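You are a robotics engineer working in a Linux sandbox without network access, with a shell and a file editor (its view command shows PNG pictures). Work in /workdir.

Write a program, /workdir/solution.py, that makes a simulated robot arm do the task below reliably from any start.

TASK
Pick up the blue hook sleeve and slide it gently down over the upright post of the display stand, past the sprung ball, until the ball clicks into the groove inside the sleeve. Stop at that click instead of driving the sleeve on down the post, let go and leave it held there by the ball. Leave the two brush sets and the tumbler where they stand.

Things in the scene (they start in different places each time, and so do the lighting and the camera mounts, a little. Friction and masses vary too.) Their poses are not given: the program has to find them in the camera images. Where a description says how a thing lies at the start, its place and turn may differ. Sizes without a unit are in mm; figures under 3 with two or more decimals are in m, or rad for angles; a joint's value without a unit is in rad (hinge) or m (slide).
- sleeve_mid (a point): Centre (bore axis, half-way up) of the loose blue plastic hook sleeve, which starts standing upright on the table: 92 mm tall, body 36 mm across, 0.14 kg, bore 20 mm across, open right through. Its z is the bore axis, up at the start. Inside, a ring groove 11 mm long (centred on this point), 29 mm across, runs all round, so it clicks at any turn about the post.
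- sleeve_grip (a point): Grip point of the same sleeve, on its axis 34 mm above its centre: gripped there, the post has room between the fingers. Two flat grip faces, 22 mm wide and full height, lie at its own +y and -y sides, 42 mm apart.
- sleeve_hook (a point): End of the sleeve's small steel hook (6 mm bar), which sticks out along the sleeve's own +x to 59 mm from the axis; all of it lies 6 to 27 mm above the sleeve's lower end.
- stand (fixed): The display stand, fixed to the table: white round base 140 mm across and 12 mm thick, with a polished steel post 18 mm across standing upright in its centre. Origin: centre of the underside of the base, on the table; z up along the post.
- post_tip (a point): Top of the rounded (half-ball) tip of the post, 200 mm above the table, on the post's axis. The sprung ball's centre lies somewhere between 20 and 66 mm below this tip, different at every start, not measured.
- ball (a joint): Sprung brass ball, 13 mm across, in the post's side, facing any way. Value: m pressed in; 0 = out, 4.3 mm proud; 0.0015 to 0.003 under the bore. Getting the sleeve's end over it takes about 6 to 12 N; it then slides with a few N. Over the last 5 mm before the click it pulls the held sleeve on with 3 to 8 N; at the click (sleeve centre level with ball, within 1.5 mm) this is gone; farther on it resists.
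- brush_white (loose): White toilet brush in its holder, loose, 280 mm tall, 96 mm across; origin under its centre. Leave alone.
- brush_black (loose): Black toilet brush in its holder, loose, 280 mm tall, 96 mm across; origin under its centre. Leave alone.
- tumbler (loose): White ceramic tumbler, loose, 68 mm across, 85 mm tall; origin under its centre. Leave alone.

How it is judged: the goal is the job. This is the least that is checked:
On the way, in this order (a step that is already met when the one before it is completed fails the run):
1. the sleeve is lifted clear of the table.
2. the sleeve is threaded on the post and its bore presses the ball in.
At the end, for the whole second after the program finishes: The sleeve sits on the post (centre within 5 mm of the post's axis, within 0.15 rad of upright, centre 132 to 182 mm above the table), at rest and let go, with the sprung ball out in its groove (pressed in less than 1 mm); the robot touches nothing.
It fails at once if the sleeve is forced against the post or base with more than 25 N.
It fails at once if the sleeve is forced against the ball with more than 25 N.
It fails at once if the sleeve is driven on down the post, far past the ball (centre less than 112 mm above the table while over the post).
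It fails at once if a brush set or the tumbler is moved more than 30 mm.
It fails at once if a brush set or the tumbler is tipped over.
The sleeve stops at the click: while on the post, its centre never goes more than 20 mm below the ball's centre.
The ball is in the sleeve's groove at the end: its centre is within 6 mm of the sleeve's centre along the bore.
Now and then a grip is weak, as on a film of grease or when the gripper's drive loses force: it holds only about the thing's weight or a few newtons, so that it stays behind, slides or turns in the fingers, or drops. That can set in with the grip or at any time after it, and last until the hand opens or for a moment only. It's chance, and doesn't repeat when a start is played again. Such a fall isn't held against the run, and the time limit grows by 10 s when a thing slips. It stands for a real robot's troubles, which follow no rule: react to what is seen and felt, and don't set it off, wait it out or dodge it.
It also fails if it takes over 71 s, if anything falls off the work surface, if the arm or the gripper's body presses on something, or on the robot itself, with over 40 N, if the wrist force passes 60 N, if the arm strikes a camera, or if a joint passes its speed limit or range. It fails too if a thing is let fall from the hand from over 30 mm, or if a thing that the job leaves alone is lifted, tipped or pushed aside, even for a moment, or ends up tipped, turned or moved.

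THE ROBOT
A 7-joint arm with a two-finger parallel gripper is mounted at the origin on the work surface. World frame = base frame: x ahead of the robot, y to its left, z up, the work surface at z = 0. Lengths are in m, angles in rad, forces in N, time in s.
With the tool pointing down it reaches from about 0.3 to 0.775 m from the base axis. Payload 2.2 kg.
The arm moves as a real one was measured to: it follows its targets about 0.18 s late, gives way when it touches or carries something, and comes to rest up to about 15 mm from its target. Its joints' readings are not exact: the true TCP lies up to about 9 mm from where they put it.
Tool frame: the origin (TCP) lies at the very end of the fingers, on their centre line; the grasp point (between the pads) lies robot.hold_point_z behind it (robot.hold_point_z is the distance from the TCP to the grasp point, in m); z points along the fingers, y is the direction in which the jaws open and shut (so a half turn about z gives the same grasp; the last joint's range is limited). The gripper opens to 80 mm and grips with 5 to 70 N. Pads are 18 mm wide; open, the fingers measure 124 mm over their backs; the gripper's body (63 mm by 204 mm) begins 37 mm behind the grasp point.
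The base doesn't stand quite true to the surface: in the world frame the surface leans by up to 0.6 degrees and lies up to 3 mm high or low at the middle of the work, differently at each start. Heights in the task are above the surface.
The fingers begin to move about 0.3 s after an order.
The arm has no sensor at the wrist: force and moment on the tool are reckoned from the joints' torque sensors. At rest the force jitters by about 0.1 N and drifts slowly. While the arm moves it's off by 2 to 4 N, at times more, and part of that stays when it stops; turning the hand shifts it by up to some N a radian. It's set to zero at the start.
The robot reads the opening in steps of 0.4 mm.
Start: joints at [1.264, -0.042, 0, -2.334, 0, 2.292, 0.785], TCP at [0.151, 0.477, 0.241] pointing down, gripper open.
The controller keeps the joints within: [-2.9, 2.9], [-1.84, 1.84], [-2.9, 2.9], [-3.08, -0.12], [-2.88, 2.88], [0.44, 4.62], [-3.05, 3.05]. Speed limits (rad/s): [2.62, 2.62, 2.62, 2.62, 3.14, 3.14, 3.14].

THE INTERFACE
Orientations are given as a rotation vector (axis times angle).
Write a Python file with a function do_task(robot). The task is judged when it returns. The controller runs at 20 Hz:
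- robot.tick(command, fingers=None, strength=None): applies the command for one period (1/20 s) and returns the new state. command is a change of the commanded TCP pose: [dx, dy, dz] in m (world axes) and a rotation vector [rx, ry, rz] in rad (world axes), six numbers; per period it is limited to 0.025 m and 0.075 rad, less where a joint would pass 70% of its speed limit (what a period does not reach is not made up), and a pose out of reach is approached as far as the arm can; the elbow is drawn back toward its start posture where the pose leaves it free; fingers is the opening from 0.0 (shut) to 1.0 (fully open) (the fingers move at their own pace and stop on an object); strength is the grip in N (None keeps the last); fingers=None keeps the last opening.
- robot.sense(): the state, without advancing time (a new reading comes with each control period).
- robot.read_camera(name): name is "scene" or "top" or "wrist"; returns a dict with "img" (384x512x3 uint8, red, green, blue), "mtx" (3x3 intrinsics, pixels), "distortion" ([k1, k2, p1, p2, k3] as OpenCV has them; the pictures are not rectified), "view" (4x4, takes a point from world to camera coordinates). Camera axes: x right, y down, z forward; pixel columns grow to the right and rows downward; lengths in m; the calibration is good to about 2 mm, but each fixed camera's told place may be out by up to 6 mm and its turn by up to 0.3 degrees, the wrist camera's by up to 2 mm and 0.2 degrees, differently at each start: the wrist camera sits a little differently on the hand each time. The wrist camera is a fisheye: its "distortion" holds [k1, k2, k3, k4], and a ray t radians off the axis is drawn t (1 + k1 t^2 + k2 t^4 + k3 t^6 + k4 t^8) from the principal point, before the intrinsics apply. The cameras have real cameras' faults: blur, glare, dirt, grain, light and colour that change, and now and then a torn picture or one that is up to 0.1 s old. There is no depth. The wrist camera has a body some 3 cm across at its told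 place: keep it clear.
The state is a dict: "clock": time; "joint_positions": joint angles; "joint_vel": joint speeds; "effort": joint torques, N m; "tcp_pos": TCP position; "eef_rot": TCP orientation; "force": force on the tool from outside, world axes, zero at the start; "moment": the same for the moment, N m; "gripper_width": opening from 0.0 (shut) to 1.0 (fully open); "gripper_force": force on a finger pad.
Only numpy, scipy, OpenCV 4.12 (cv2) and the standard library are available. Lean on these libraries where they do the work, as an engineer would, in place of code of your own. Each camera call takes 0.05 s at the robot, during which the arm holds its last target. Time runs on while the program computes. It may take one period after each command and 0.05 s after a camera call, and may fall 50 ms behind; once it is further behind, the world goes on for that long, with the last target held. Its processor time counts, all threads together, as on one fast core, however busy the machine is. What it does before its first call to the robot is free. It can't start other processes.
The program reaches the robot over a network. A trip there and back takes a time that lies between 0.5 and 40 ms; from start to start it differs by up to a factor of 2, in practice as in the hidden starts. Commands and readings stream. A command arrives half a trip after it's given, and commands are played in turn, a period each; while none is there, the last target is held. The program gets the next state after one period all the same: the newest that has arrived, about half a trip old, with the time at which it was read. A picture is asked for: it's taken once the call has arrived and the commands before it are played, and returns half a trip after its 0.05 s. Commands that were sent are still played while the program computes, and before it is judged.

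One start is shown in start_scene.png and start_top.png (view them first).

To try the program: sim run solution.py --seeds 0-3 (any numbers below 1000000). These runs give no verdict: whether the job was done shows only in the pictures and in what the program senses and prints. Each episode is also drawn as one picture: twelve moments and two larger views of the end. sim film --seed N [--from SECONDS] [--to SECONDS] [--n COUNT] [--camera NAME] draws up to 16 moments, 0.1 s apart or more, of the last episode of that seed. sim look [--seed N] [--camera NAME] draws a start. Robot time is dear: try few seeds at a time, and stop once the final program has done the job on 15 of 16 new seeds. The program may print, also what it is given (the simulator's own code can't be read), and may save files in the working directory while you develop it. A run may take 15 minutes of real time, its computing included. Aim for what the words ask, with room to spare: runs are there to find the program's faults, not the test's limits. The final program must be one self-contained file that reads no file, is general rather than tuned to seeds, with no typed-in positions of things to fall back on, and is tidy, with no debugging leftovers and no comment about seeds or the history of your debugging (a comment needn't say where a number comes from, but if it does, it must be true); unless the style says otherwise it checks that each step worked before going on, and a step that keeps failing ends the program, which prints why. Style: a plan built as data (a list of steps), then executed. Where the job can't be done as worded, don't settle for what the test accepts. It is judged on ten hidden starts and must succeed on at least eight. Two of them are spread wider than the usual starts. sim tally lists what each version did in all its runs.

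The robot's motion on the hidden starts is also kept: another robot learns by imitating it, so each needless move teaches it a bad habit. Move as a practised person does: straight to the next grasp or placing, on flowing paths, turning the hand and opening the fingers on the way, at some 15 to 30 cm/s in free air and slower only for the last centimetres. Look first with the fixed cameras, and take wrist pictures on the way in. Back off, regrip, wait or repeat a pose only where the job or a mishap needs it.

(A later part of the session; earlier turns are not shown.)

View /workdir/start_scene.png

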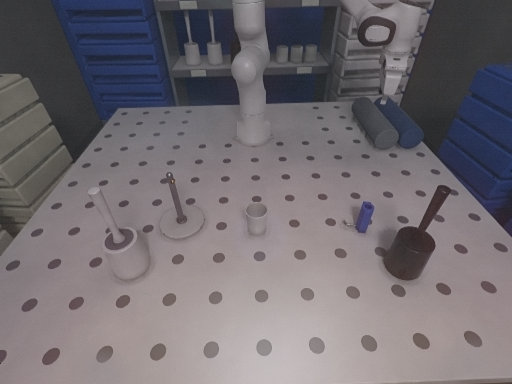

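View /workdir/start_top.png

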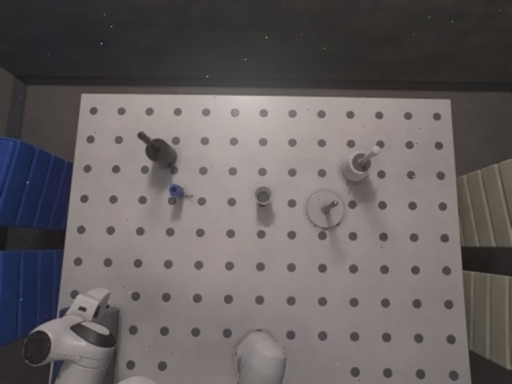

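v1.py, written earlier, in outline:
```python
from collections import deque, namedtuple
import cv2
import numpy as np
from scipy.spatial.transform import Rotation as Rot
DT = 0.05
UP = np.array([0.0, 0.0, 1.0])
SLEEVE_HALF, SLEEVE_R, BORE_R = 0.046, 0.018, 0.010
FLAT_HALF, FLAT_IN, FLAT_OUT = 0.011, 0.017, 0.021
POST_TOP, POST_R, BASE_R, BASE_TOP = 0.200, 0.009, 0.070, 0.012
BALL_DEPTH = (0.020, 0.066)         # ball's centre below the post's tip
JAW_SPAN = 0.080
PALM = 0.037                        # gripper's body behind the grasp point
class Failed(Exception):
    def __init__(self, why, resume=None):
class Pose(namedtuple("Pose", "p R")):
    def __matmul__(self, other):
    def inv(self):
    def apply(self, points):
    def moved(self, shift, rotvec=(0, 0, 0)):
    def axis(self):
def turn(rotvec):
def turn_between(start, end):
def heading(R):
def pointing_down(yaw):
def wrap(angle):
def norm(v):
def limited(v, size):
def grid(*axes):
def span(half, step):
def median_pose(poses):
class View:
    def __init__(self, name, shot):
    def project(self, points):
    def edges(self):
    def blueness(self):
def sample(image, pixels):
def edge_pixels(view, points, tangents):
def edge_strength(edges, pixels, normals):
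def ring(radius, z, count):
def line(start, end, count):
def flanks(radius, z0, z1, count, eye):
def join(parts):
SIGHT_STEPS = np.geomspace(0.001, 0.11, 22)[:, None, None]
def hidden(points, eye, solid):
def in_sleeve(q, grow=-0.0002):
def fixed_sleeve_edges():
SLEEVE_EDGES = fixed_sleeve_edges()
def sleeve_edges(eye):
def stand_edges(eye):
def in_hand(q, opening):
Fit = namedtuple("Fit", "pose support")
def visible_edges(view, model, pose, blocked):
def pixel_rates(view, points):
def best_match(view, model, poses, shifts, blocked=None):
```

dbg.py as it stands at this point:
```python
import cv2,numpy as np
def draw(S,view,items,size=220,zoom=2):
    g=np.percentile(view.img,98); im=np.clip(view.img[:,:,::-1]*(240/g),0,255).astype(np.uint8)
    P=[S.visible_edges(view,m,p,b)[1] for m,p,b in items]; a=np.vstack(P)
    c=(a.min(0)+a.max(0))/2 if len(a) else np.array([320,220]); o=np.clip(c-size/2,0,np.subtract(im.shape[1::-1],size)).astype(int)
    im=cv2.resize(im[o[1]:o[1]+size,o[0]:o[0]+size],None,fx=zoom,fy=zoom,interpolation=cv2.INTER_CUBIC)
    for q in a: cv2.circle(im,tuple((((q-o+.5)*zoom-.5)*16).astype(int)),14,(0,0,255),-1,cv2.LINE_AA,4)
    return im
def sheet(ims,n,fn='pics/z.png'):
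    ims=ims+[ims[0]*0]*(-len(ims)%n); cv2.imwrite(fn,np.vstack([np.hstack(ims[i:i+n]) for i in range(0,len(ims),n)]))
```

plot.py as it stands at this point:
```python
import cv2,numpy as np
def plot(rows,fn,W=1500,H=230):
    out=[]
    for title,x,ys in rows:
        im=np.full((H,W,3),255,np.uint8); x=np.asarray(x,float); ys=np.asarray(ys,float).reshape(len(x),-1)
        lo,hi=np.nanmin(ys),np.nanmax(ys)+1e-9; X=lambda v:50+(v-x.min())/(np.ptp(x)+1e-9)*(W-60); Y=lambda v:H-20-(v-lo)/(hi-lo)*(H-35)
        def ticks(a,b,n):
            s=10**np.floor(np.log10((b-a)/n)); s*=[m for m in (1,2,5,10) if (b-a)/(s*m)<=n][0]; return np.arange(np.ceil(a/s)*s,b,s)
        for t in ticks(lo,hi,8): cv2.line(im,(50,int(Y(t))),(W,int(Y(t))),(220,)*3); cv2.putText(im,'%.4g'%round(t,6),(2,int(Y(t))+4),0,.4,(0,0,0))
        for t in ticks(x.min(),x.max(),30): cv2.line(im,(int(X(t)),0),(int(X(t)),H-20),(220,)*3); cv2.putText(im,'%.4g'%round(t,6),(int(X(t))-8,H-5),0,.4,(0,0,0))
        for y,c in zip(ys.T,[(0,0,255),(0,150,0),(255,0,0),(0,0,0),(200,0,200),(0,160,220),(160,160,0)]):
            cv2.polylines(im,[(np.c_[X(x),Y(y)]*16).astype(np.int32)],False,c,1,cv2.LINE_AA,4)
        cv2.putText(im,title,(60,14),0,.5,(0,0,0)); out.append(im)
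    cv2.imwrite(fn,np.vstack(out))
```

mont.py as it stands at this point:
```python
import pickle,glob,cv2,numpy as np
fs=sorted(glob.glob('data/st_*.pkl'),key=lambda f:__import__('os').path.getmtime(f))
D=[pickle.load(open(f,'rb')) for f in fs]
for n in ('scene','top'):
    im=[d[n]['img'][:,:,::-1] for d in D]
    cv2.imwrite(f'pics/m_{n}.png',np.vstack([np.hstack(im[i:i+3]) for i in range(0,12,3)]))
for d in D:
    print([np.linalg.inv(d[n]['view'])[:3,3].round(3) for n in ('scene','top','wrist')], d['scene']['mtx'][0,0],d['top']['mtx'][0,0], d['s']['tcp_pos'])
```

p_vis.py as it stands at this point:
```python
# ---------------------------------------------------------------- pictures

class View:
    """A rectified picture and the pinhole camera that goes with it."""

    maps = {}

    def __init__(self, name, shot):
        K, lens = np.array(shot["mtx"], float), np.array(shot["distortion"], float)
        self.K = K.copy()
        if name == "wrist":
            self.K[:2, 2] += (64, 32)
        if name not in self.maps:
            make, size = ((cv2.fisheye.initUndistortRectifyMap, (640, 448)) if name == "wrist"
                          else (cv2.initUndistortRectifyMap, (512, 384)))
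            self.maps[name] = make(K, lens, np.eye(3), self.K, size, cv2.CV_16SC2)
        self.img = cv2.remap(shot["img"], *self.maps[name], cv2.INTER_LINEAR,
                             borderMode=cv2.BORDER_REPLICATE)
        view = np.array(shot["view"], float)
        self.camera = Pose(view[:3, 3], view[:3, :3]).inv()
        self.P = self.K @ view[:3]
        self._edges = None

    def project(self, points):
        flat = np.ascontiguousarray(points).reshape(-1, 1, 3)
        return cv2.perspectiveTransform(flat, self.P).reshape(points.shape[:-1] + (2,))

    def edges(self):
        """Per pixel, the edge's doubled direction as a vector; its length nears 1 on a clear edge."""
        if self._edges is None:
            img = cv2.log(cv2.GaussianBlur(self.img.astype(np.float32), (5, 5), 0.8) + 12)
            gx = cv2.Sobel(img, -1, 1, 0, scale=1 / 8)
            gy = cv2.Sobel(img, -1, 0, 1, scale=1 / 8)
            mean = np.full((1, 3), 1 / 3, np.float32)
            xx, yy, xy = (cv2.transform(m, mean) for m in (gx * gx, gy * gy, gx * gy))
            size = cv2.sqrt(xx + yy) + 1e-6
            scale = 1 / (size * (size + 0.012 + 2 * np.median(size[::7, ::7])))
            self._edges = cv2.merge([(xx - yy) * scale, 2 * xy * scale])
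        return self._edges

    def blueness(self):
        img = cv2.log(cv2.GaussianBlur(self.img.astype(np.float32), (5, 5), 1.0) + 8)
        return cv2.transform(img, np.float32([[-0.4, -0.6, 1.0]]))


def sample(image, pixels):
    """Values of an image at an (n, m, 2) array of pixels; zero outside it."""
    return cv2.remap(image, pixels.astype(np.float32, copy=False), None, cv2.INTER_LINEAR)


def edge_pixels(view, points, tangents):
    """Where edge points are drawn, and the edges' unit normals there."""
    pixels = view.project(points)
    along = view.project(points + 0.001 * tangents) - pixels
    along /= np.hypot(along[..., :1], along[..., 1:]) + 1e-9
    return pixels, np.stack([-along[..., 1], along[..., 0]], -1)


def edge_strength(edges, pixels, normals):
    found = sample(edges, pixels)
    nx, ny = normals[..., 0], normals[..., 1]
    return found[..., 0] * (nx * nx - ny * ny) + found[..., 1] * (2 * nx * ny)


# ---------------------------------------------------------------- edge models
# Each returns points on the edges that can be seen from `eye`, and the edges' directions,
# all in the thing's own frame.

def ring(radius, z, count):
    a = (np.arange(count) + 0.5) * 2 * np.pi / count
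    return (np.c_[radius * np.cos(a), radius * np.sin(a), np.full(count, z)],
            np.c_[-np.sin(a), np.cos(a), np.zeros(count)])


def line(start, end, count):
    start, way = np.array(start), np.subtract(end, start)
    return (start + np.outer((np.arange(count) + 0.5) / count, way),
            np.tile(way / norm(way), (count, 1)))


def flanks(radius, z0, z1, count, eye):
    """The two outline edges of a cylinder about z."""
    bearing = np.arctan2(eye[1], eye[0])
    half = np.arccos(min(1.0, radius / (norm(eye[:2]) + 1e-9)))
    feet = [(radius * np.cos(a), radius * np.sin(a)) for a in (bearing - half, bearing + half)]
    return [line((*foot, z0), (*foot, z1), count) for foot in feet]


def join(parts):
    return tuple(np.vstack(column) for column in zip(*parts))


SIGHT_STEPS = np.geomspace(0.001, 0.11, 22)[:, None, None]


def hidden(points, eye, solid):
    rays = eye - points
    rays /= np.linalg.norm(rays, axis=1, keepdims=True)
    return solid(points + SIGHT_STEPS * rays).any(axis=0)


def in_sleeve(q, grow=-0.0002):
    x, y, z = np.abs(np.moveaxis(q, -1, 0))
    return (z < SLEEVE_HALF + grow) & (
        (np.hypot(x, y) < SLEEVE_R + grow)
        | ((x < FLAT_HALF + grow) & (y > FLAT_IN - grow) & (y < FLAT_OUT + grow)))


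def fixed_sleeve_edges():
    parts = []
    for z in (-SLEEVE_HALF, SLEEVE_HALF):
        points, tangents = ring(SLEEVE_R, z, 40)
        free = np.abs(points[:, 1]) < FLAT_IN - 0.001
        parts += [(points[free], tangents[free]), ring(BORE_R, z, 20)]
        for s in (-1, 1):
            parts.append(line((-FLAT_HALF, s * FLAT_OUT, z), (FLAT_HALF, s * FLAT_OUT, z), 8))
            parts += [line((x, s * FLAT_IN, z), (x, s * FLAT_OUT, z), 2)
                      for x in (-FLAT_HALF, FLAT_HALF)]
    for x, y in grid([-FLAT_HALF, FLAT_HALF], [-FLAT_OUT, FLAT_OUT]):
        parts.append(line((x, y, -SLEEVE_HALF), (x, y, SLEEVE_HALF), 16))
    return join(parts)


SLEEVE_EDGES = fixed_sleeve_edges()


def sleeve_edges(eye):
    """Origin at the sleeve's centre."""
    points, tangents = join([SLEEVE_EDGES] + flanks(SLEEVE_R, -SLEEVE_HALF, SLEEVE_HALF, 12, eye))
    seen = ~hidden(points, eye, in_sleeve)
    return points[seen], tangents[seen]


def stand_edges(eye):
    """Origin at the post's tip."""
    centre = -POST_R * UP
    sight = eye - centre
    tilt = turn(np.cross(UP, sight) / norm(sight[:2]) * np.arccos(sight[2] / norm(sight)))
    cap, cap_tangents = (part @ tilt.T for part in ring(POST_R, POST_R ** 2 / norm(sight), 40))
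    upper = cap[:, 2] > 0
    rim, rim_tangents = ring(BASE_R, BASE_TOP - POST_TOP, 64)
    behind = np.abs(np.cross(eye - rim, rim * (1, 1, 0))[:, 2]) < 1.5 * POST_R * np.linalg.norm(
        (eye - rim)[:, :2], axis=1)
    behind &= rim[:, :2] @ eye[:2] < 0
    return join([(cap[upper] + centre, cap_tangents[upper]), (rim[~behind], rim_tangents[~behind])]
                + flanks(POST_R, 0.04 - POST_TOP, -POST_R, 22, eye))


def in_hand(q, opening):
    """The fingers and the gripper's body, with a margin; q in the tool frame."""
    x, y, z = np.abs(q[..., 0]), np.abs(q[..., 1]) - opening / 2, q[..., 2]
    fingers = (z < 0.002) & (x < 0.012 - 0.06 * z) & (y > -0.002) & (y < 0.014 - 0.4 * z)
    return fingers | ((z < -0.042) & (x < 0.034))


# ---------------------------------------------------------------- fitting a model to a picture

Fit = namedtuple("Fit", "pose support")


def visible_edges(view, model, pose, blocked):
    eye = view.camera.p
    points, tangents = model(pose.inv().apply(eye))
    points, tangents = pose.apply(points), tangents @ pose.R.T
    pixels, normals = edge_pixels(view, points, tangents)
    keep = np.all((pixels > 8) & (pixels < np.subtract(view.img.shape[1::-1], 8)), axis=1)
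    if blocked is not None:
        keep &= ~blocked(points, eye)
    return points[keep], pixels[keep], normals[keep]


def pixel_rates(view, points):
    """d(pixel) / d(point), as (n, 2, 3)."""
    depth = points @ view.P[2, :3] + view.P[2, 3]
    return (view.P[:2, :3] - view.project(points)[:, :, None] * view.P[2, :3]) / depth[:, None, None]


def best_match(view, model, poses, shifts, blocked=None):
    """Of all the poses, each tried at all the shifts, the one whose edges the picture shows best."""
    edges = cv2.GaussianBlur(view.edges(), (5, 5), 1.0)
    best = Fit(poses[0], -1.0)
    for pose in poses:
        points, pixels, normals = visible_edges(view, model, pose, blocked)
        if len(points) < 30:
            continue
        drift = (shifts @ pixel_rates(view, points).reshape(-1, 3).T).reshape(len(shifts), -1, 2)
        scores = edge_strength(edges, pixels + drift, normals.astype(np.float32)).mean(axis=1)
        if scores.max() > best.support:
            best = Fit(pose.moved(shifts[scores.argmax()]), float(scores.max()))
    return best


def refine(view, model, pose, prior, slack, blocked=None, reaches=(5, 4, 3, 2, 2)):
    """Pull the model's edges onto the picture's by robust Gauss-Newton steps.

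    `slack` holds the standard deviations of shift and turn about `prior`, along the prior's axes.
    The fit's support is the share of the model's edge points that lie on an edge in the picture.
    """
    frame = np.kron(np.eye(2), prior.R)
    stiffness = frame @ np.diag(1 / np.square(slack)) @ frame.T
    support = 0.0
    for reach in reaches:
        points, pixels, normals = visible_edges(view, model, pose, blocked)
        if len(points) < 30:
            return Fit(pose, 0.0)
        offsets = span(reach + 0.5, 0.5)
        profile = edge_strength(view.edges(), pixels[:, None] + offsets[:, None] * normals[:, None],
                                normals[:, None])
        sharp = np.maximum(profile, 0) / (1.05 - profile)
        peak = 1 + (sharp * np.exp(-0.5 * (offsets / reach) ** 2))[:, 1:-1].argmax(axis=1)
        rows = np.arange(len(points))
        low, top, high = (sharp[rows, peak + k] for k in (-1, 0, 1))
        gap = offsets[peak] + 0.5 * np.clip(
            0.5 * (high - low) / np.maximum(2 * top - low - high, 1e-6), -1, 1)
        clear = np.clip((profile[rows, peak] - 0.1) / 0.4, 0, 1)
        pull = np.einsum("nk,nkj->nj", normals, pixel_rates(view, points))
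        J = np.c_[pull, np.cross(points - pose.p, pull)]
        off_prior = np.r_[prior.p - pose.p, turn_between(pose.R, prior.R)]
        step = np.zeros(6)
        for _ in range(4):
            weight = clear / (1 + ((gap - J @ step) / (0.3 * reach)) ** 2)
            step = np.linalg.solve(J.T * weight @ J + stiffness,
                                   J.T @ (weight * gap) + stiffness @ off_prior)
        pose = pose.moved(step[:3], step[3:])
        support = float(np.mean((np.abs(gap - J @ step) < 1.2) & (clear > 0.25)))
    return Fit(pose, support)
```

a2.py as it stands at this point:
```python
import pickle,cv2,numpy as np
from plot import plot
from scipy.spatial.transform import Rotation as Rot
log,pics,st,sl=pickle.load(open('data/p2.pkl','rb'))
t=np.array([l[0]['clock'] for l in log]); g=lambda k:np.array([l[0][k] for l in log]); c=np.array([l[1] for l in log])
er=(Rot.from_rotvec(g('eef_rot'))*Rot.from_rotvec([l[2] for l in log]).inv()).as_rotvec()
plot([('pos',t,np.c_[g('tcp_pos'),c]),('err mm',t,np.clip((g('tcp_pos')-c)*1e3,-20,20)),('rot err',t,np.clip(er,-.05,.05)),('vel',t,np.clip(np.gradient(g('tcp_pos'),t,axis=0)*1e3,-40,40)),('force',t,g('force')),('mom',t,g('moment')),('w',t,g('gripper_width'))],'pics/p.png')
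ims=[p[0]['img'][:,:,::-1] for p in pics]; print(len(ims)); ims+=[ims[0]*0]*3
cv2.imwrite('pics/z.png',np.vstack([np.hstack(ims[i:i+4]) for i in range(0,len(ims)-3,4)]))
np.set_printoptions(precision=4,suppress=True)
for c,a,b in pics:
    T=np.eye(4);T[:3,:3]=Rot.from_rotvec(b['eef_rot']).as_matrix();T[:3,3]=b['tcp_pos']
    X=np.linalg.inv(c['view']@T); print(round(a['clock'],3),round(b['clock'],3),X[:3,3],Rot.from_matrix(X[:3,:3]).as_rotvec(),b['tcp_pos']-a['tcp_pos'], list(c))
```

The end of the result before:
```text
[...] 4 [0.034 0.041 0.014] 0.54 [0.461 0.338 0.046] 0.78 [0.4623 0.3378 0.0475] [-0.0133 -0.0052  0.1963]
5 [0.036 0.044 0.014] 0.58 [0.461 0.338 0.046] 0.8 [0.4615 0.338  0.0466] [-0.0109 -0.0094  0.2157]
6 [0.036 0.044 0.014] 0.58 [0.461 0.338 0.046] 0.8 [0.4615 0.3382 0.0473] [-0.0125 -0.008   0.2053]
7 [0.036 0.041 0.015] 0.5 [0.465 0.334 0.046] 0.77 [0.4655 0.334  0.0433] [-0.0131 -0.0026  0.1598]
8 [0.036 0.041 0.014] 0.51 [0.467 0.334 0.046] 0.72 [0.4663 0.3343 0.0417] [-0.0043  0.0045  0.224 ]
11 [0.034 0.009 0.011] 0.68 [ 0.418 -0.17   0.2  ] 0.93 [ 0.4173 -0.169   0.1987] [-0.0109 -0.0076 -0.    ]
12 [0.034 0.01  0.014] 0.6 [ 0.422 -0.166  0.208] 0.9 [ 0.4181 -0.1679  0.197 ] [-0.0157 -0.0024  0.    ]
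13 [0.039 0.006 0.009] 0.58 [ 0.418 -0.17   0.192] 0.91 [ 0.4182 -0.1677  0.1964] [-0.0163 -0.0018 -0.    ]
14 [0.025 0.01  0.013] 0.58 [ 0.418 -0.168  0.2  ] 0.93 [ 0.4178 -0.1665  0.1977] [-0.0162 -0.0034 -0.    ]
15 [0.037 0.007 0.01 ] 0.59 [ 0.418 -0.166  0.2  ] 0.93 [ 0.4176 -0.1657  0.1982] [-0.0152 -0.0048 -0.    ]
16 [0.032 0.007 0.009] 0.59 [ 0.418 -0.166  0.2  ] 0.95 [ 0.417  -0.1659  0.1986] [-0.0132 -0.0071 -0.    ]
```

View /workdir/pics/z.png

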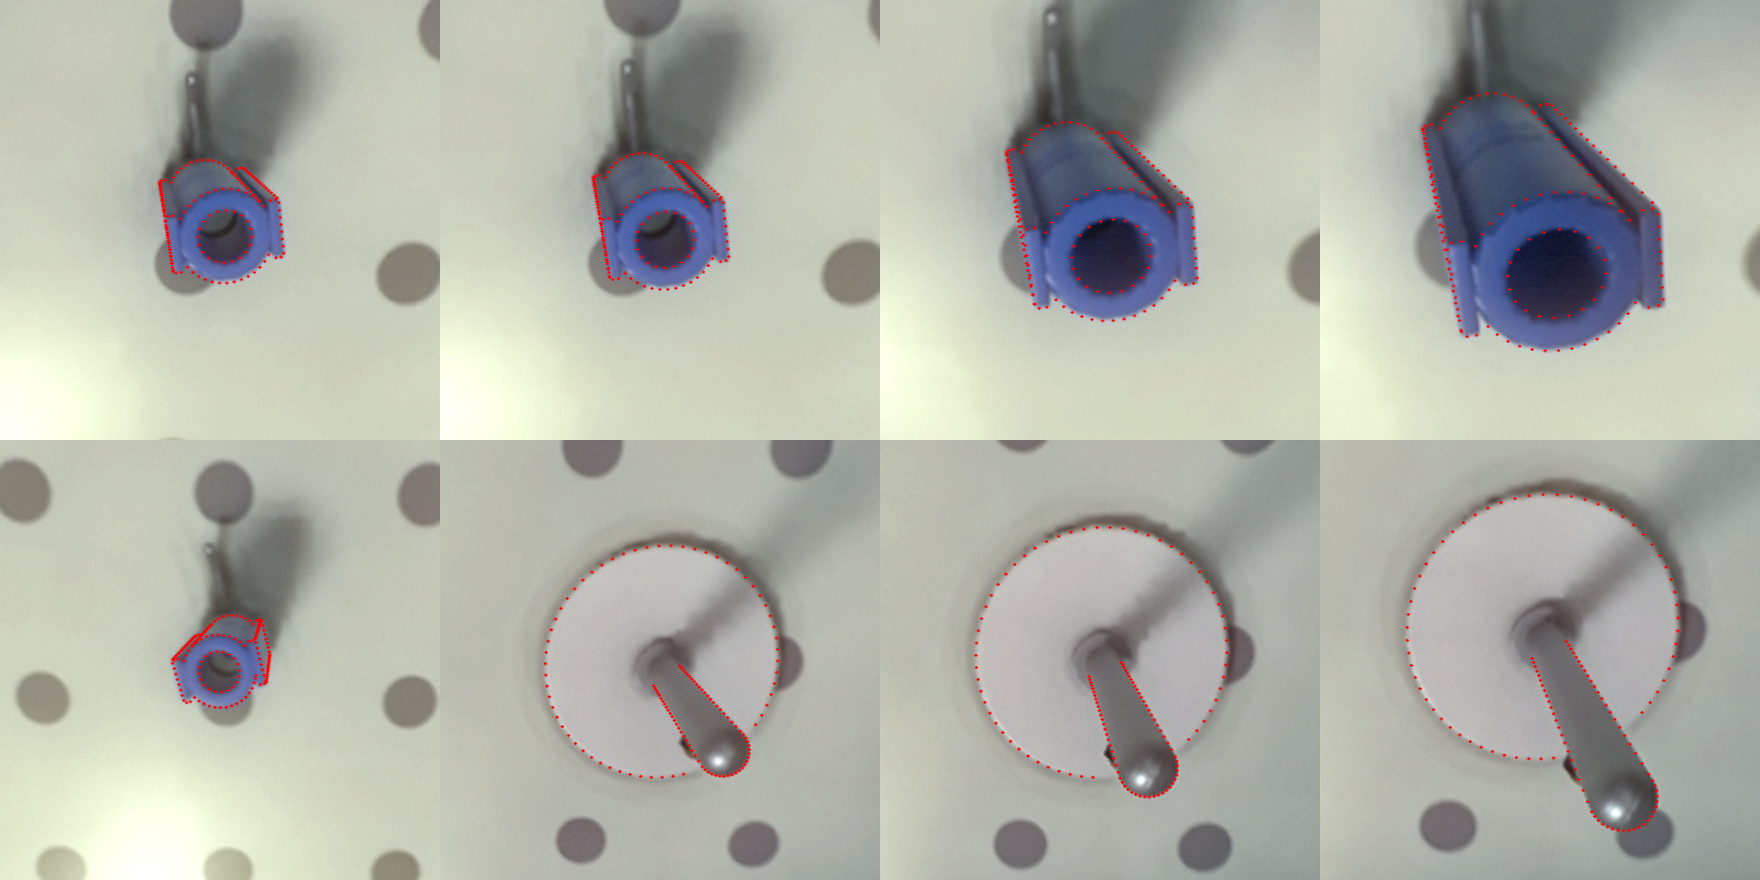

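```bash
cd /workdir; cat > p_lay.py <<'E'
# ---------------------------------------------------------------- the layout, from the fixed cameras

# Round things, as rings (radius, z, points) and flanks (radius, z, radius, z, points).
Round = namedtuple("Round", "rings flanks")
STAND = Round([(BASE_R, BASE_TOP, 28)], [(POST_R, 0.03, POST_R, 0.19, 10)])
BRUSH = Round([(0.035, 0.116, 18), (0.012, 0.276, 6)],
              [(0.047, 0.015, 0.042, 0.105, 5), (0.007, 0.15, 0.011, 0.26, 7)])
TUMBLER = Round([(0.033, 0.085, 20)], [(0.027, 0.01, 0.033, 0.075, 5)])
TABLE_X, TABLE_Y = (0.2, 0.88), (-0.56, 0.56)       # the part of the table that is searched


def table_grid(step):
    return grid(np.arange(*TABLE_X, step), np.arange(*TABLE_Y, step), [0.0]).astype(np.float32)


def outline_scores(view, edges, shape, places):
    """How well the picture shows a round thing standing at each of the places."""
    away = places[:, :2] - view.camera.p[:2]
    side = np.c_[-away[:, 1], away[:, 0], np.zeros(len(away))]
    side = (side / (np.linalg.norm(side, axis=1, keepdims=True) + 1e-9)).astype(np.float32)
    points, tangents = join([ring(*r) for r in shape.rings] + [
        (np.outer(np.linspace(z0, z1, n), UP), np.tile(UP, (n, 1)))
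        for _, z0, _, z1, n in shape.flanks for _ in (-1, 1)])
    widths = np.concatenate([np.zeros(n) for _, _, n in shape.rings] + [
        s * np.linspace(r0, r1, n) for r0, _, r1, _, n in shape.flanks for s in (-1, 1)])
    points, tangents, widths = (a.astype(np.float32) for a in (points, tangents, widths))
    points = places[:, None] + points + widths[:, None] * side[:, None]
    return edge_strength(edges, *edge_pixels(view, points, tangents)).mean(axis=1)


def find_round(views, shape, count=1, taken=()):
    """Places of `count` round things, away from the places already taken."""
    places = table_grid(0.012)
    rough = sum(outline_scores(v, cv2.GaussianBlur(v.edges(), (0, 0), 1.5), shape, places)
                for v in views)
    for other in taken:
        rough[np.linalg.norm(places - other, axis=1) < 0.07] = -np.inf
    offsets = grid(span(0.016, 0.002), span(0.016, 0.002), [0.0]).astype(np.float32)
    candidates = []
    for _ in range(5 * count):
        centre = places[rough.argmax()]
        rough[np.linalg.norm(places - centre, axis=1) < 0.03] = -np.inf
        fine = [outline_scores(v, v.edges(), shape, centre + offsets).reshape(17, 17) for v in views]
        # The two cameras may disagree by some millimetres.
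        both = sum(0.75 * cv2.dilate(f, np.ones((5, 5), np.uint8)) + 0.25 * f for f in fine) / len(fine)
        candidates.append((both.max(), (centre + offsets[both.argmax()]).astype(float)))
    found = []
    for score, place in sorted(candidates, key=lambda c: -c[0]):
        if score > 0.2 and all(norm(place - other) > 0.1 for other in found):
            found.append(place)
    return found[:count]


def find_blue(views, heights):
    """The place where both cameras see a small blue thing at these heights, and how clearly."""
    places = table_grid(0.006)
    column = places[:, None] + np.outer(heights, UP).astype(np.float32)
    scores = []
    for view in views:
        blue = view.blueness()
        spot = cv2.blur(blue, (5, 5)) - cv2.blur(blue, (25, 25))
        scores.append(np.maximum(sample(spot, view.project(column)).mean(axis=1), 0))
    both = np.sqrt(scores[0] * scores[1])
    return places[both.argmax()].astype(float), float(both.max())


def hook_edges(eye):
    """The two sides of the hook's bar, as wide apart as the fixed cameras blur them."""
    return join([line((0.025, y, -0.037), (0.055, y, -0.033), 10) for y in (-0.004, 0.004)])


def standing_sleeve(views, place):
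    """A first guess of the upright sleeve's pose; its turn comes from its hook and its flats."""
    yaws = np.arange(36) * np.pi / 18
    scores = np.zeros(len(yaws))
    for view in views:
        near = place + SLEEVE_HALF * UP + grid(span(0.02, 0.002), span(0.02, 0.002), [0.0])
        blue = sample(cv2.blur(view.blueness(), (7, 7)),
                      view.project(near[:, None] + np.outer(span(0.04, 0.02), UP))).mean(axis=1)
        weight = np.maximum(blue - (0.7 * blue.max() + 0.3 * blue.min()), 0)
        centre = weight @ near / weight.sum()
        shifts = grid(span(0.002, 0.002), span(0.002, 0.002), [0.0])[:, None]
        for i, yaw in enumerate(yaws):
            pose = Pose(centre, turn(UP * yaw))
            eye = pose.inv().apply(view.camera.p)
            points, tangents = hook_edges(eye)
            strength = edge_strength(view.edges(), *edge_pixels(
                view, pose.apply(points) + shifts, tangents @ pose.R.T))
            scores[i] += (strength * ~hidden(points, eye, in_sleeve)).mean(axis=1).max()
    return Pose(place + SLEEVE_HALF * UP, turn(UP * yaws[scores.argmax()]))


E
cat p_head.py p_vis.py p_lay.py > v1.py; cat > t2.py <<'E'
import v1 as S,pickle,time,glob,os
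from v1 import *
from dbg import *
cv2.setNumThreads(1); np.set_printoptions(precision=3,suppress=True); ims=[]
for f in sorted(glob.glob('data/st_*.pkl'),key=os.path.getmtime):
    d=pickle.load(open(f,'rb')); t=time.time(); vs=[View(n,d[n]) for n in ('scene','top')]
    b=find_round(vs,BRUSH,2); st=find_round(vs,STAND,1,b); tu=find_round(vs,TUMBLER,1,b+st); t1=time.time()
    p,sc=find_blue(vs,[.015,.046,.08]); sl=standing_sleeve(vs,p)
    print(round(t1-t,2),round(time.time()-t1,2),*b,*st,*tu,p,round(sc,2),round(np.degrees(heading(sl.R))))
    ims+=[draw(S,v,[(lambda e:join([hook_edges(e)]*2),sl.moved(0),None)],60,4) for v in vs]
sheet(ims,6)
E
OMP_NUM_THREADS=1 python3 t2.py
```

View /workdir/pics/z.png

```text
0.35 0.07 [ 0.72  -0.306  0.   ] [0.714 0.378 0.   ] [ 0.418 -0.16   0.   ] [ 0.654 -0.004  0.   ] [0.452 0.352 0.   ] 0.27 10
0.33 0.07 [0.704 0.346 0.   ] [ 0.726 -0.394  0.   ] [0.47  0.204 0.   ] [0.558 0.016 0.   ] [ 0.62  -0.074  0.   ] 0.27 -20
0.32 0.07 [ 0.714 -0.336  0.   ] [0.746 0.356 0.   ] [0.594 0.192 0.   ] [0.606 0.03  0.   ] [ 0.488 -0.074  0.   ] 0.32 40
0.32 0.07 [0.702 0.372 0.   ] [ 0.72  -0.364  0.   ] [ 0.52  -0.082  0.   ] [0.586 0.026 0.   ] [0.566 0.124 0.   ] 0.17 180
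0.32 0.07 [ 0.686 -0.356  0.   ] [0.766 0.364 0.   ] [0.622 0.288 0.   ] [0.626 0.048 0.   ] [ 0.506 -0.266  0.   ] 0.18 -20
0.32 0.07 [0.732 0.334 0.   ] [ 0.724 -0.348  0.   ] [ 0.464 -0.268  0.   ] [ 0.61  -0.024  0.   ] [0.626 0.1   0.   ] 0.31 -70
0.32 0.07 [ 0.736 -0.352  0.   ] [0.73  0.312 0.   ] [0.516 0.256 0.   ] [0.64  0.028 0.   ] [ 0.59  -0.128  0.   ] 0.27 -80
0.32 0.07 [0.694 0.344 0.   ] [ 0.736 -0.35   0.   ] [ 0.394 -0.208  0.   ] [ 0.618 -0.04   0.   ] [0.572 0.25  0.   ] 0.33 -70
0.32 0.07 [0.682 0.34  0.   ] [ 0.744 -0.338  0.   ] [0.452 0.148 0.   ] [0.692 0.018 0.   ] [ 0.62  -0.224  0.   ] 0.24 30
0.32 0.07 [ 0.694 -0.328  0.   ] [0.676 0.386 0.   ] [ 0.494 -0.228  0.   ] [ 0.642 -0.022  0.   ] [0.644 0.142 0.   ] 0.3 140
0.32 0.07 [ 0.692 -0.354  0.   ] [0.734 0.352 0.   ] [0.534 0.066 0.   ] [ 0.642 -0.04   0.   ] [ 0.482 -0.146  0.   ] 0.32 70
0.32 0.07 [ 0.706 -0.384  0.   ] [0.67  0.326 0.   ] [0.43  0.078 0.   ] [0.652 0.024 0.   ] [ 0.572 -0.218  0.   ] 0.32 -50
```

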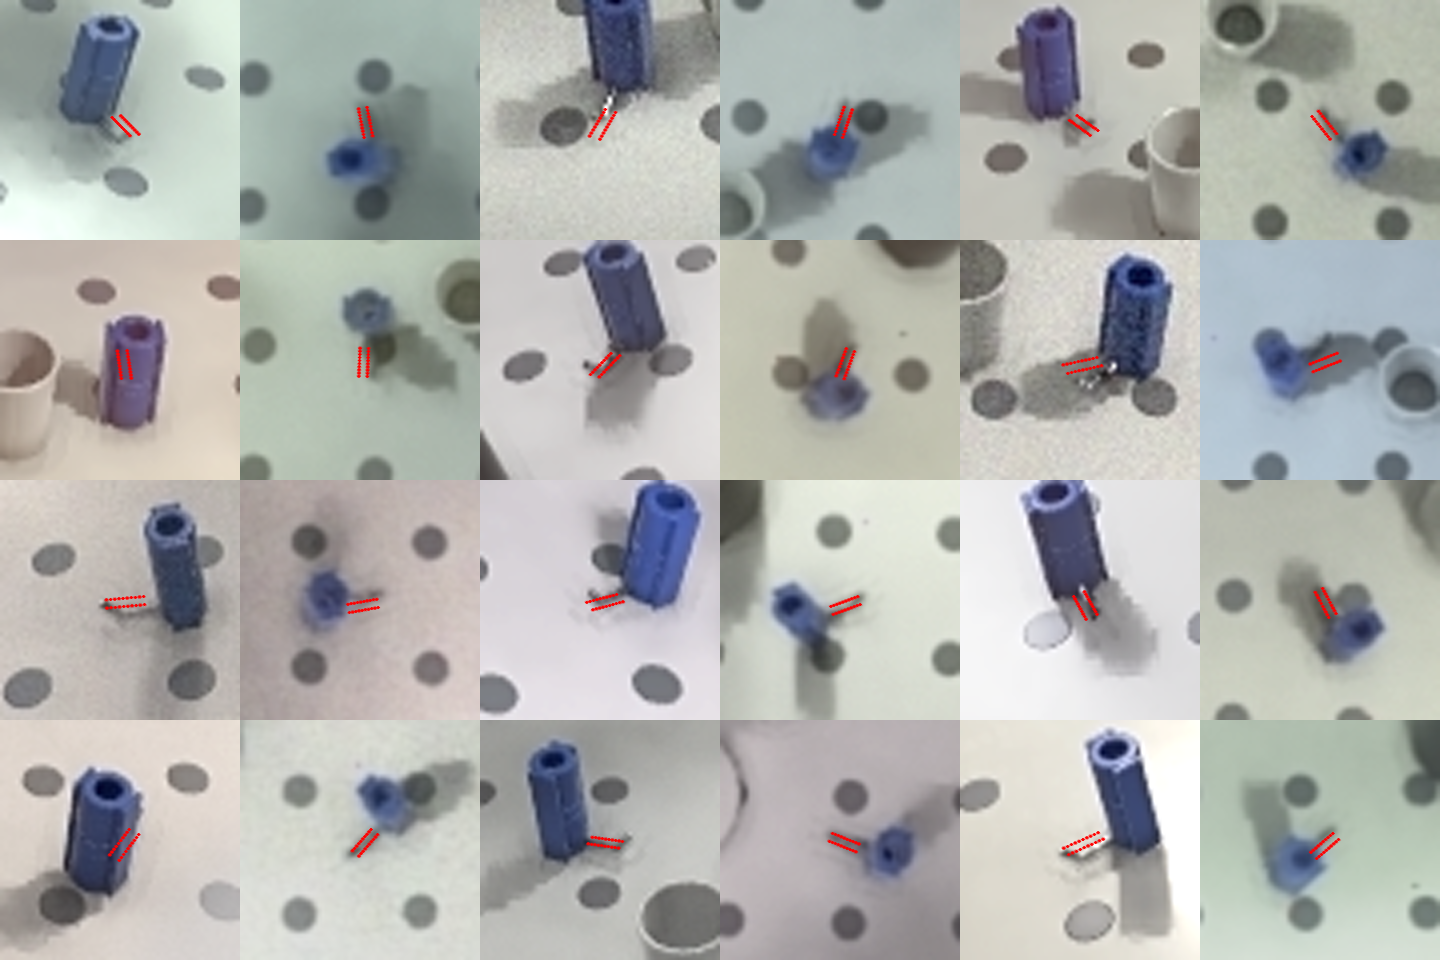

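```bash
cd /workdir; python3 - <<'E'
s=open('p_vis.py').read()
a=s.index('    def edges(self):'); b=s.index('    def blueness')
s=s[:a]+'''    def focus(self, points):
        """Look for edges only in the part of the picture that holds these points."""
        pixels = self.project(points[self.camera.inv().apply(points)[:, 2] > 0.02].reshape(-1, 3))
        size = np.array(self.img.shape[1::-1])
        low = np.clip(pixels.min(axis=0) - 12, 0, size - 32).astype(int)
        high = np.clip(pixels.max(axis=0) + 12, low + 32, size).astype(int)
        self.window, self._edges = np.s_[low[1]:high[1], low[0]:high[0]], None

    def edges(self):
        """Per pixel, the edge's doubled direction as a vector; its length nears 1 on a clear edge."""
        if self._edges is None:
            img = cv2.log(cv2.GaussianBlur(self.img[self.window].astype(np.float32), (5, 5), 0.8) + 12)
            gx = cv2.Sobel(img, -1, 1, 0, scale=1 / 8)
            gy = cv2.Sobel(img, -1, 0, 1, scale=1 / 8)
            mean = np.full((1, 3), 1 / 3, np.float32)
            xx, yy, xy = (cv2.transform(m, mean) for m in (gx * gx, gy * gy, gx * gy))
            size = cv2.sqrt(xx + yy) + 1e-6
            scale = 1 / (size * (size + 0.012 + 2 * np.median(size[::7, ::7])))
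            self._edges = np.zeros(self.img.shape[:2] + (2,), np.float32)
            self._edges[self.window] = cv2.merge([(xx - yy) * scale, 2 * xy * scale])
        return self._edges

'''+s[b:]
s=s.replace("        self._edges = None\n\n    def project","        self.window, self._edges = np.s_[:, :], None\n\n    def project")
s=s.replace('''        drift = (shifts @ pixel_rates(view, points).reshape(-1, 3).T).reshape(len(shifts), -1, 2)
        scores = edge_strength(edges, pixels + drift, normals.astype(np.float32)).mean(axis=1)
''','''        pixels = view.project(points.astype(np.float32) + shifts[:, None].astype(np.float32))
        scores = edge_strength(edges, pixels, normals.astype(np.float32)).mean(axis=1)
''').replace('''        points, pixels, normals = visible_edges(view, model, pose, blocked)
        if len(points) < 30:
            continue''','''        points, _, normals = visible_edges(view, model, pose, blocked)
        if len(points) < 30:
            continue''')
open('p_vis.py','w').write(s)
E
cat > p_arm.py <<'E'
# ---------------------------------------------------------------- the arm

class Arm:
    """Moves a smooth reference pose and trims the commands so that the hand really follows it."""

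    LAG = 0.18
    ACCEL, BRAKE = 0.9, 0.5                     # m/s^2
    SPIN, SPIN_ACCEL = 1.2, 4.0                 # rad/s, rad/s^2
    TRIM_LIMIT = np.array([0.02] * 3 + [0.05] * 3)

    def __init__(self, robot):
        self.robot = robot
        self.read(robot.sense())
        self.ref = self.sent = self.tool
        self.vel, self.spin, self.trim = np.zeros(3), np.zeros(3), np.zeros(6)
        self.trail = deque([(self.clock, self.ref)], maxlen=10)
        self.fingers, self.strength = None, None
        self.mount = self.tool.inv() @ self.look("wrist").camera

    def read(self, state):
        self.clock = state["clock"]
        self.tool = Pose(np.array(state["tcp_pos"], float), turn(state["eef_rot"]))
        self.force = np.array(state["force"], float)
        self.opening = state["gripper_width"] * JAW_SPAN
        self.joints = np.array(state["joint_positions"], float)

    def look(self, name):
        self.last_look = self.clock
        return View(name, self.robot.read_camera(name))

    def set_jaws(self, opening, strength=None):
        self.fingers, self.strength = opening / JAW_SPAN, strength

    def lag_error(self):
        """How far the hand is from where the reference was one lag ago."""
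        times = [t for t, _ in self.trail]
        errors = np.array([np.r_[ref.p - self.tool.p, turn_between(self.tool.R, ref.R)]
                           for _, ref in self.trail])
        return np.array([np.interp(self.clock - self.LAG, times, e) for e in errors.T])

    def drive(self, vel, spin=np.zeros(3), stiff=np.ones(6)):
        """One period at this velocity. Tracking errors are trimmed along the `stiff` axes only."""
        self.read(self.robot.sense())
        elapsed = float(np.clip(self.clock - self.trail[-1][0], DT, 2 * DT))
        self.vel = self.vel + limited(vel - self.vel, self.ACCEL * elapsed)
        self.spin = self.spin + limited(spin - self.spin, self.SPIN_ACCEL * elapsed)
        calm = 1 / (1 + (norm(self.vel) / 0.15) ** 2 + (norm(self.spin) / 0.6) ** 2)
        error = np.clip(self.lag_error(), -self.TRIM_LIMIT / 2, self.TRIM_LIMIT / 2) * stiff * calm
        self.trim = np.clip(self.trim + 5.0 * DT * error, -self.TRIM_LIMIT, self.TRIM_LIMIT)
        self.ref = self.ref.moved(limited(self.vel * elapsed, 0.022),
                                  limited(self.spin * elapsed, 0.068))
        self.trail.append((self.clock, self.ref))
        offset = self.trim + 0.6 * error
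        aim = self.ref.moved(offset[:3], offset[3:])
        shift = limited(aim.p - self.sent.p, 0.0245)
        twist = limited(turn_between(self.sent.R, aim.R), 0.074)
        self.sent = self.sent.moved(shift, twist)
        self.read(self.robot.tick(np.r_[shift, twist], self.fingers, self.strength))

    def pursuit(self, target, speed):
        """The velocity and spin that bring the reference to rest at the target."""
        gap, twist = target.p - self.ref.p, turn_between(self.ref.R, target.R)
        level, rise = (limited(6 * part, np.sqrt(2 * self.BRAKE * norm(part)))
                       for part in (gap * (1, 1, 0), gap * UP))
        return (limited(limited(level, speed) + limited(rise, speed), speed),
                limited(5 * twist, min(self.SPIN, np.sqrt(self.SPIN_ACCEL * norm(twist)))))

    def steer(self, target, speed, stiff=np.ones(6)):
        self.drive(*self.pursuit(target, speed), stiff)

    def rest(self):
        self.drive(np.zeros(3), stiff=np.zeros(6))

    def periods(self, seconds, why):
        """Yields once per turn of a control loop; fails when the time is up."""
        end = self.clock + seconds
        while self.clock < end:
            yield
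        raise Failed(why)


E
cat > p_job.py <<'E'
# ---------------------------------------------------------------- the job
GRIP_HEIGHT = 0.036
GRIP_FORCE = 50.0
READY_OPENING = 0.066
CRUISE = 0.27

def box(pose, low, high):
    return pose.apply(grid(*zip(low, high)))

class Job:
    def __init__(self, robot):
        self.arm = Arm(robot)
        self.reach = robot.hold_point_z
        self.held = None

    def survey(self):
        views = [self.arm.look(n) for n in ("scene", "top")]
        self.brushes = find_round(views, BRUSH, 2)
        stand = find_round(views, STAND, 1, self.brushes)
        self.tumbler = find_round(views, TUMBLER, 1, self.brushes + stand)
        self.post = Pose(stand[0] + POST_TOP * UP, np.eye(3))
        self.sleeve = standing_sleeve(views, find_blue(views, [0.015, 0.046, 0.08])[0])

    def wrist(self):
        view = self.arm.look("wrist")
        tool = view.camera @ self.arm.mount.inv()
        inv, opening = tool.inv(), self.arm.opening
        def by_hand(points, eye):
            return hidden(inv.apply(points), inv.apply(eye), lambda q: in_hand(q, opening))
        return view, tool, by_hand

    def grasp_pose(self):
        arm = self.arm
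        yaw = heading(self.sleeve.R)
        now = heading(arm.ref.R)
        bearing = np.arctan2(self.sleeve.p[1], self.sleeve.p[0])
        yaw = now + wrap(2 * (yaw - now)) / 2
        if wrap(yaw - bearing - 0.785) < -2.6 or wrap(yaw - bearing - 0.785) > 2.6:
            yaw += np.pi
        return Pose(self.sleeve.p + (GRIP_HEIGHT - self.reach) * self.sleeve.axis, pointing_down(yaw))

    def approach(self):
        arm = self.arm
        arm.set_jaws(READY_OPENING)
        fixes = 0
        for _ in arm.periods(12, "could not reach the sleeve"):
            goal = self.grasp_pose()
            side = norm((goal.p - arm.ref.p)[:2])
            off = side + 0.05 * norm(turn_between(arm.ref.R, goal.R))
            height = np.interp(off, [0.003, 0.012, 0.06, 0.16], [0, 0.05, 0.13, 0.19])
            height = max(height, (0.14, 0.07, 0)[min(fixes, 2)])
            above = arm.tool.p[2] - goal.p[2]
            if side < 0.07 and above > 0.03 and arm.clock - arm.last_look > 0.3:
                view, _, blocked = self.wrist()
                view.focus(box(self.sleeve, (-0.045, -0.045, -0.05), (0.045, 0.045, 0.05)))
                if fixes:
                    start = best_match(view, sleeve_edges, [self.sleeve], grid(span(0.006, 0.0015), span(0.006, 0.0015), [0]), blocked)
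                else:
                    start = best_match(view, sleeve_edges, [self.sleeve.moved(0, UP * a) for a in np.arange(-5, 5) * np.pi / 10],
                                       grid(span(0.022, 0.002), span(0.022, 0.002), [0]), blocked)
                fit = refine(view, sleeve_edges, start.pose, Pose(start.pose.p, turn(UP * heading(start.pose.R))), [0.01, 0.01, 0.008, 0.012, 0.012, 0.3], blocked)
                LOG('sleeve', arm.clock, start.support, fit)
                if fit.support > 0.55:
                    self.sleeve, fixes = fit.pose, fixes + 1
            arm.steer(goal.moved(height * UP), np.interp(arm.ref.p[2] - goal.p[2], [0.01, 0.06, 0.16], [0.06, 0.14, CRUISE]))
            if fixes >= 2 and norm(arm.tool.p - goal.p) < 0.003:
                return

    def grasp(self):
        arm = self.arm
        goal = self.grasp_pose()
        arm.set_jaws(0, GRIP_FORCE)
        widths = []
        for _ in arm.periods(2, "jaws"):
            arm.steer(goal, 0.05, np.ones(6) * (arm.opening > 0.05))
            widths.append(arm.opening)
            if len(widths) > 3 and widths[-1] < 0.05 and widths[-3] - widths[-1] < 0.0005:
                break
        self.held = arm.tool.inv() @ self.sleeve
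        LOG('grasp', arm.clock, arm.opening, self.held.p)

    def watch_sleeve(self, view, tool, blocked):
        guess = tool @ self.held
        start = best_match(view, sleeve_edges, [guess], grid(span(0.003, 0.001), span(0.002, 0.001), span(0.02, 0.001)) @ guess.R.T, blocked)
        fit = refine(view, sleeve_edges, start.pose, start.pose, [0.005, 0.005, 0.005, 0.02, 0.05, 0.05], blocked)
        LOG('held', self.arm.clock, start.support, Fit(tool.inv() @ fit.pose, fit.support))
        if fit.support > 0.4:
            self.held = tool.inv() @ fit.pose

    def observe(self, post):
        view, tool, by_hand = self.wrist()
        corners = [box(tool @ self.held, (-0.026, -0.026, -0.06), (0.026, 0.026, 0.06))]
        if post:
            corners += [box(self.post, (-0.09, -0.09, -0.2), (0.09, 0.09, -0.18)), box(self.post, (-0.03,) * 3, (0.03,) * 3)]
        view.focus(np.vstack(corners))
        self.watch_sleeve(view, tool, by_hand)
        if not post:
            return
        inv = (tool @ self.held).inv()
        def blocked(points, eye):
            q, e = inv.apply(points), inv.apply(eye)
            z = np.linspace(-SLEEVE_HALF - 0.002, SLEEVE_HALF, 8)[:, None, None]
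            cut = e + (q - e) * (z - e[2]) / (q[:, 2:] - e[2])
            return (in_sleeve(cut, 0.003) & (q[:, 2] < z[..., 0])).any(axis=0) | by_hand(points, eye)
        first = not self.post_fixes
        r = 0.022 if first else 0.004
        start = best_match(view, stand_edges, [self.post], grid(span(r, 0.002), span(r, 0.002), span(0.008 * first, 0.008)), blocked)
        tilt = 0.015 if self.post_fixes < 2 else 0.003
        fit = refine(view, stand_edges, start.pose, start.pose, [0.01, 0.01, 0.006, tilt, tilt, 0.01], blocked)
        LOG('post', self.arm.clock, start.support, fit)
        if fit.support > 0.55:
            self.post, self.post_fixes = fit.pose, self.post_fixes + 1

    def depth(self, tool):
        return -self.post.inv().apply((tool @ self.held).apply(-SLEEVE_HALF * UP))[2]

    def on_axis(self, depth):
        R = pointing_down(self.yaw)
        R = turn(np.cross(R @ self.held.axis, self.post.axis)) @ R
        return Pose(self.post.p - depth * self.post.axis - R @ self.held.apply(-SLEEVE_HALF * UP), R)

    def carry(self):
        arm = self.arm
        start = arm.ref
        self.post_fixes = 0
        bearing = lambda p: np.arctan2(p[1], p[0])
        self.yaw = heading(start.R)
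        checked = False
        for _ in arm.periods(12, "could not reach the post"):
            goal = self.on_axis(-0.1)
            risen = arm.ref.p[2] - start.p[2]
            side = norm((goal.p - arm.ref.p)[:2])
            if risen < 0.08:
                target = Pose(np.r_[start.p[:2], goal.p[2]], start.R)
            else:
                height = max(np.interp(side, [0.003, 0.02, 0.06], [0.0, 0.07, 0.1]), (0.1, 0.08, 0)[min(2, self.post_fixes)])
                target = self.on_axis(-height)
            if arm.clock - arm.last_look > 0.35 and (side < 0.06 or (risen > 0.05 and not checked)):
                self.observe(side < 0.06); checked = True
            gap = -self.depth(arm.ref)
            arm.steer(target, CRUISE if side > 0.02 else np.interp(gap, [0.02, 0.1], [0.04, 0.1]))
            if side < 0.02 and gap < 0.02:
                return

    def slide(self):
        arm = self.arm
        base = deque(maxlen=6); entry=None
        for _ in arm.periods(15, "slide"):
            depth = self.depth(arm.tool)
            if depth < 0 or not base:
                base.append(arm.force)
            force = arm.force - np.mean(base, axis=0)
            LOG('slide', arm.clock, depth, force)
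            vel, spin = arm.pursuit(self.on_axis(self.depth(arm.ref)), 0.03)
            free = depth < 0.002
            if entry is None and force[2] > 4 and depth > 0.01: entry = depth
            if force[2] > 16 or depth > (0.112 if entry is None else entry + 0.057): break
            if arm.clock - arm.last_look > 0.8: self.observe(False)
            arm.drive(vel * free - 0.02 * self.post.axis, spin * free, np.array([1, 1, 0, 1, 1, 1]) * free)
        for _ in range(6): arm.rest()
        arm.set_jaws(READY_OPENING)
        for _ in range(14): arm.rest()
        self.observe(False)
        goal = arm.ref.moved(0.08 * UP)
        for _ in range(24): arm.steer(goal, 0.15)
        arm.look('wrist')

def do_task(robot):
    cv2.setNumThreads(1)
    job = Job(robot)
    for s in (job.survey, job.approach, job.grasp, job.carry, job.slide):
        s()
E
cat > wrap.py <<'E'

import pickle as _pk, zlib as _z, traceback as _tb
_L={'tick':[],'pic':[],'ev':[]}
def LOG(*a): _L['ev'].append([(('fit',x.pose.p,x.pose.R,x.support) if isinstance(x,Fit) else ('pose',x.p,x.R) if isinstance(x,Pose) else x) for x in a])
class _R:
    def __init__(s,r): s.r=r; s.hold_point_z=r.hold_point_z; s.sense=r.sense
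    def tick(s,c,fingers=None,strength=None):
        st=s.r.tick(c,fingers,strength); _L['tick'].append((st,np.array(c),fingers)); return st
    def read_camera(s,n):
        st=s.r.sense(); c=s.r.read_camera(n); _L['pic'].append((n,c,st)); return c
_do=do_task
def do_task(robot):
    try: _do(_R(robot))
    except Exception: print(_tb.format_exc())
    name='data/r_%08x.pkl'%_z.crc32([c for n,c,_ in _L['pic'] if n=='top'][0]['view'].tobytes())
    print(name,'end',robot.sense()['clock']); _pk.dump(_L,open(name,'wb'))
E
cat > an.py <<'E'
import pickle,sys,cv2,numpy as np
from plot import plot
from scipy.spatial.transform import Rotation as Rot
np.set_printoptions(precision=4,suppress=True,linewidth=160)
L=pickle.load(open(sys.argv[1],'rb')); T=L['tick']
t=np.array([l[0]['clock'] for l in T]); g=lambda k:np.array([l[0][k] for l in T])
def f(x):
    if isinstance(x,tuple) and x[0] in('fit','pose'):
        return '%s ax%s yaw %.2f %s'%((x[1]*1e3).round(1),x[2][:2,2].round(3),np.arctan2(x[2][1,0],x[2][0,0]),'sup %.2f'%x[3] if len(x)>3 else '')
    return '%.3f'%x if isinstance(x,float) else str(x)
for e in L['ev']:
    if e[0]!='slide': print(*map(f,e))
sl=[e for e in L['ev'] if e[0]=='slide']
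rows=[('pos',t,g('tcp_pos')),('vel',t,np.gradient(g('tcp_pos'),t,axis=0)*1e3),('force',t,g('force')),('width mm, padforce',t,np.c_[g('gripper_width')*80,g('gripper_force')])]
if sl:
    ts=np.array([e[1] for e in sl]); d=np.array([e[2] for e in sl])*1e3; F=np.array([e[3] for e in sl])
    rows+=[('F vs depth',d,F),('F vs t',ts,F),('depth rate vs t',ts,np.gradient(d,ts))]
plot(rows,'pics/p.png',H=200)
P=[(c,s) for n,c,s in L['pic'] if n=='wrist'][1:]
t0,t1=(float(sys.argv[2]),float(sys.argv[3])) if len(sys.argv)>2 else (0,99)
P=[p for p in P if t0<=p[1]['clock']<=t1]; P=[P[int(i)] for i in np.linspace(0,len(P)-1,min(len(P),12))]
ims=[]
for c,s in P:
    im=np.clip(c['img'][:,:,::-1]*(240/np.percentile(c['img'],98)),0,255).astype(np.uint8).copy(); cv2.putText(im,'%.2f'%s['clock'],(5,25),0,.8,(0,0,255),2); ims.append(im[:,:400])
from dbg import sheet; sheet(ims,4)
E
cat p_head.py p_vis.py p_lay.py p_arm.py p_job.py wrap.py > dev.py; sim run dev.py --seeds 1
```

```text
seed 1: ran (17.22 s, 0.19 s of it while the program computed)
  peaks (forces smoothed over 0.04 s; joint_speed as a share of its limit): {'wrist_N': 6.41, 'joint_speed': 0.24}
  printed:
    data/r_732176de.pkl end 15.925
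seed 1 drawn, picture: /workdir/pics/film_14_1.png
1 run
```

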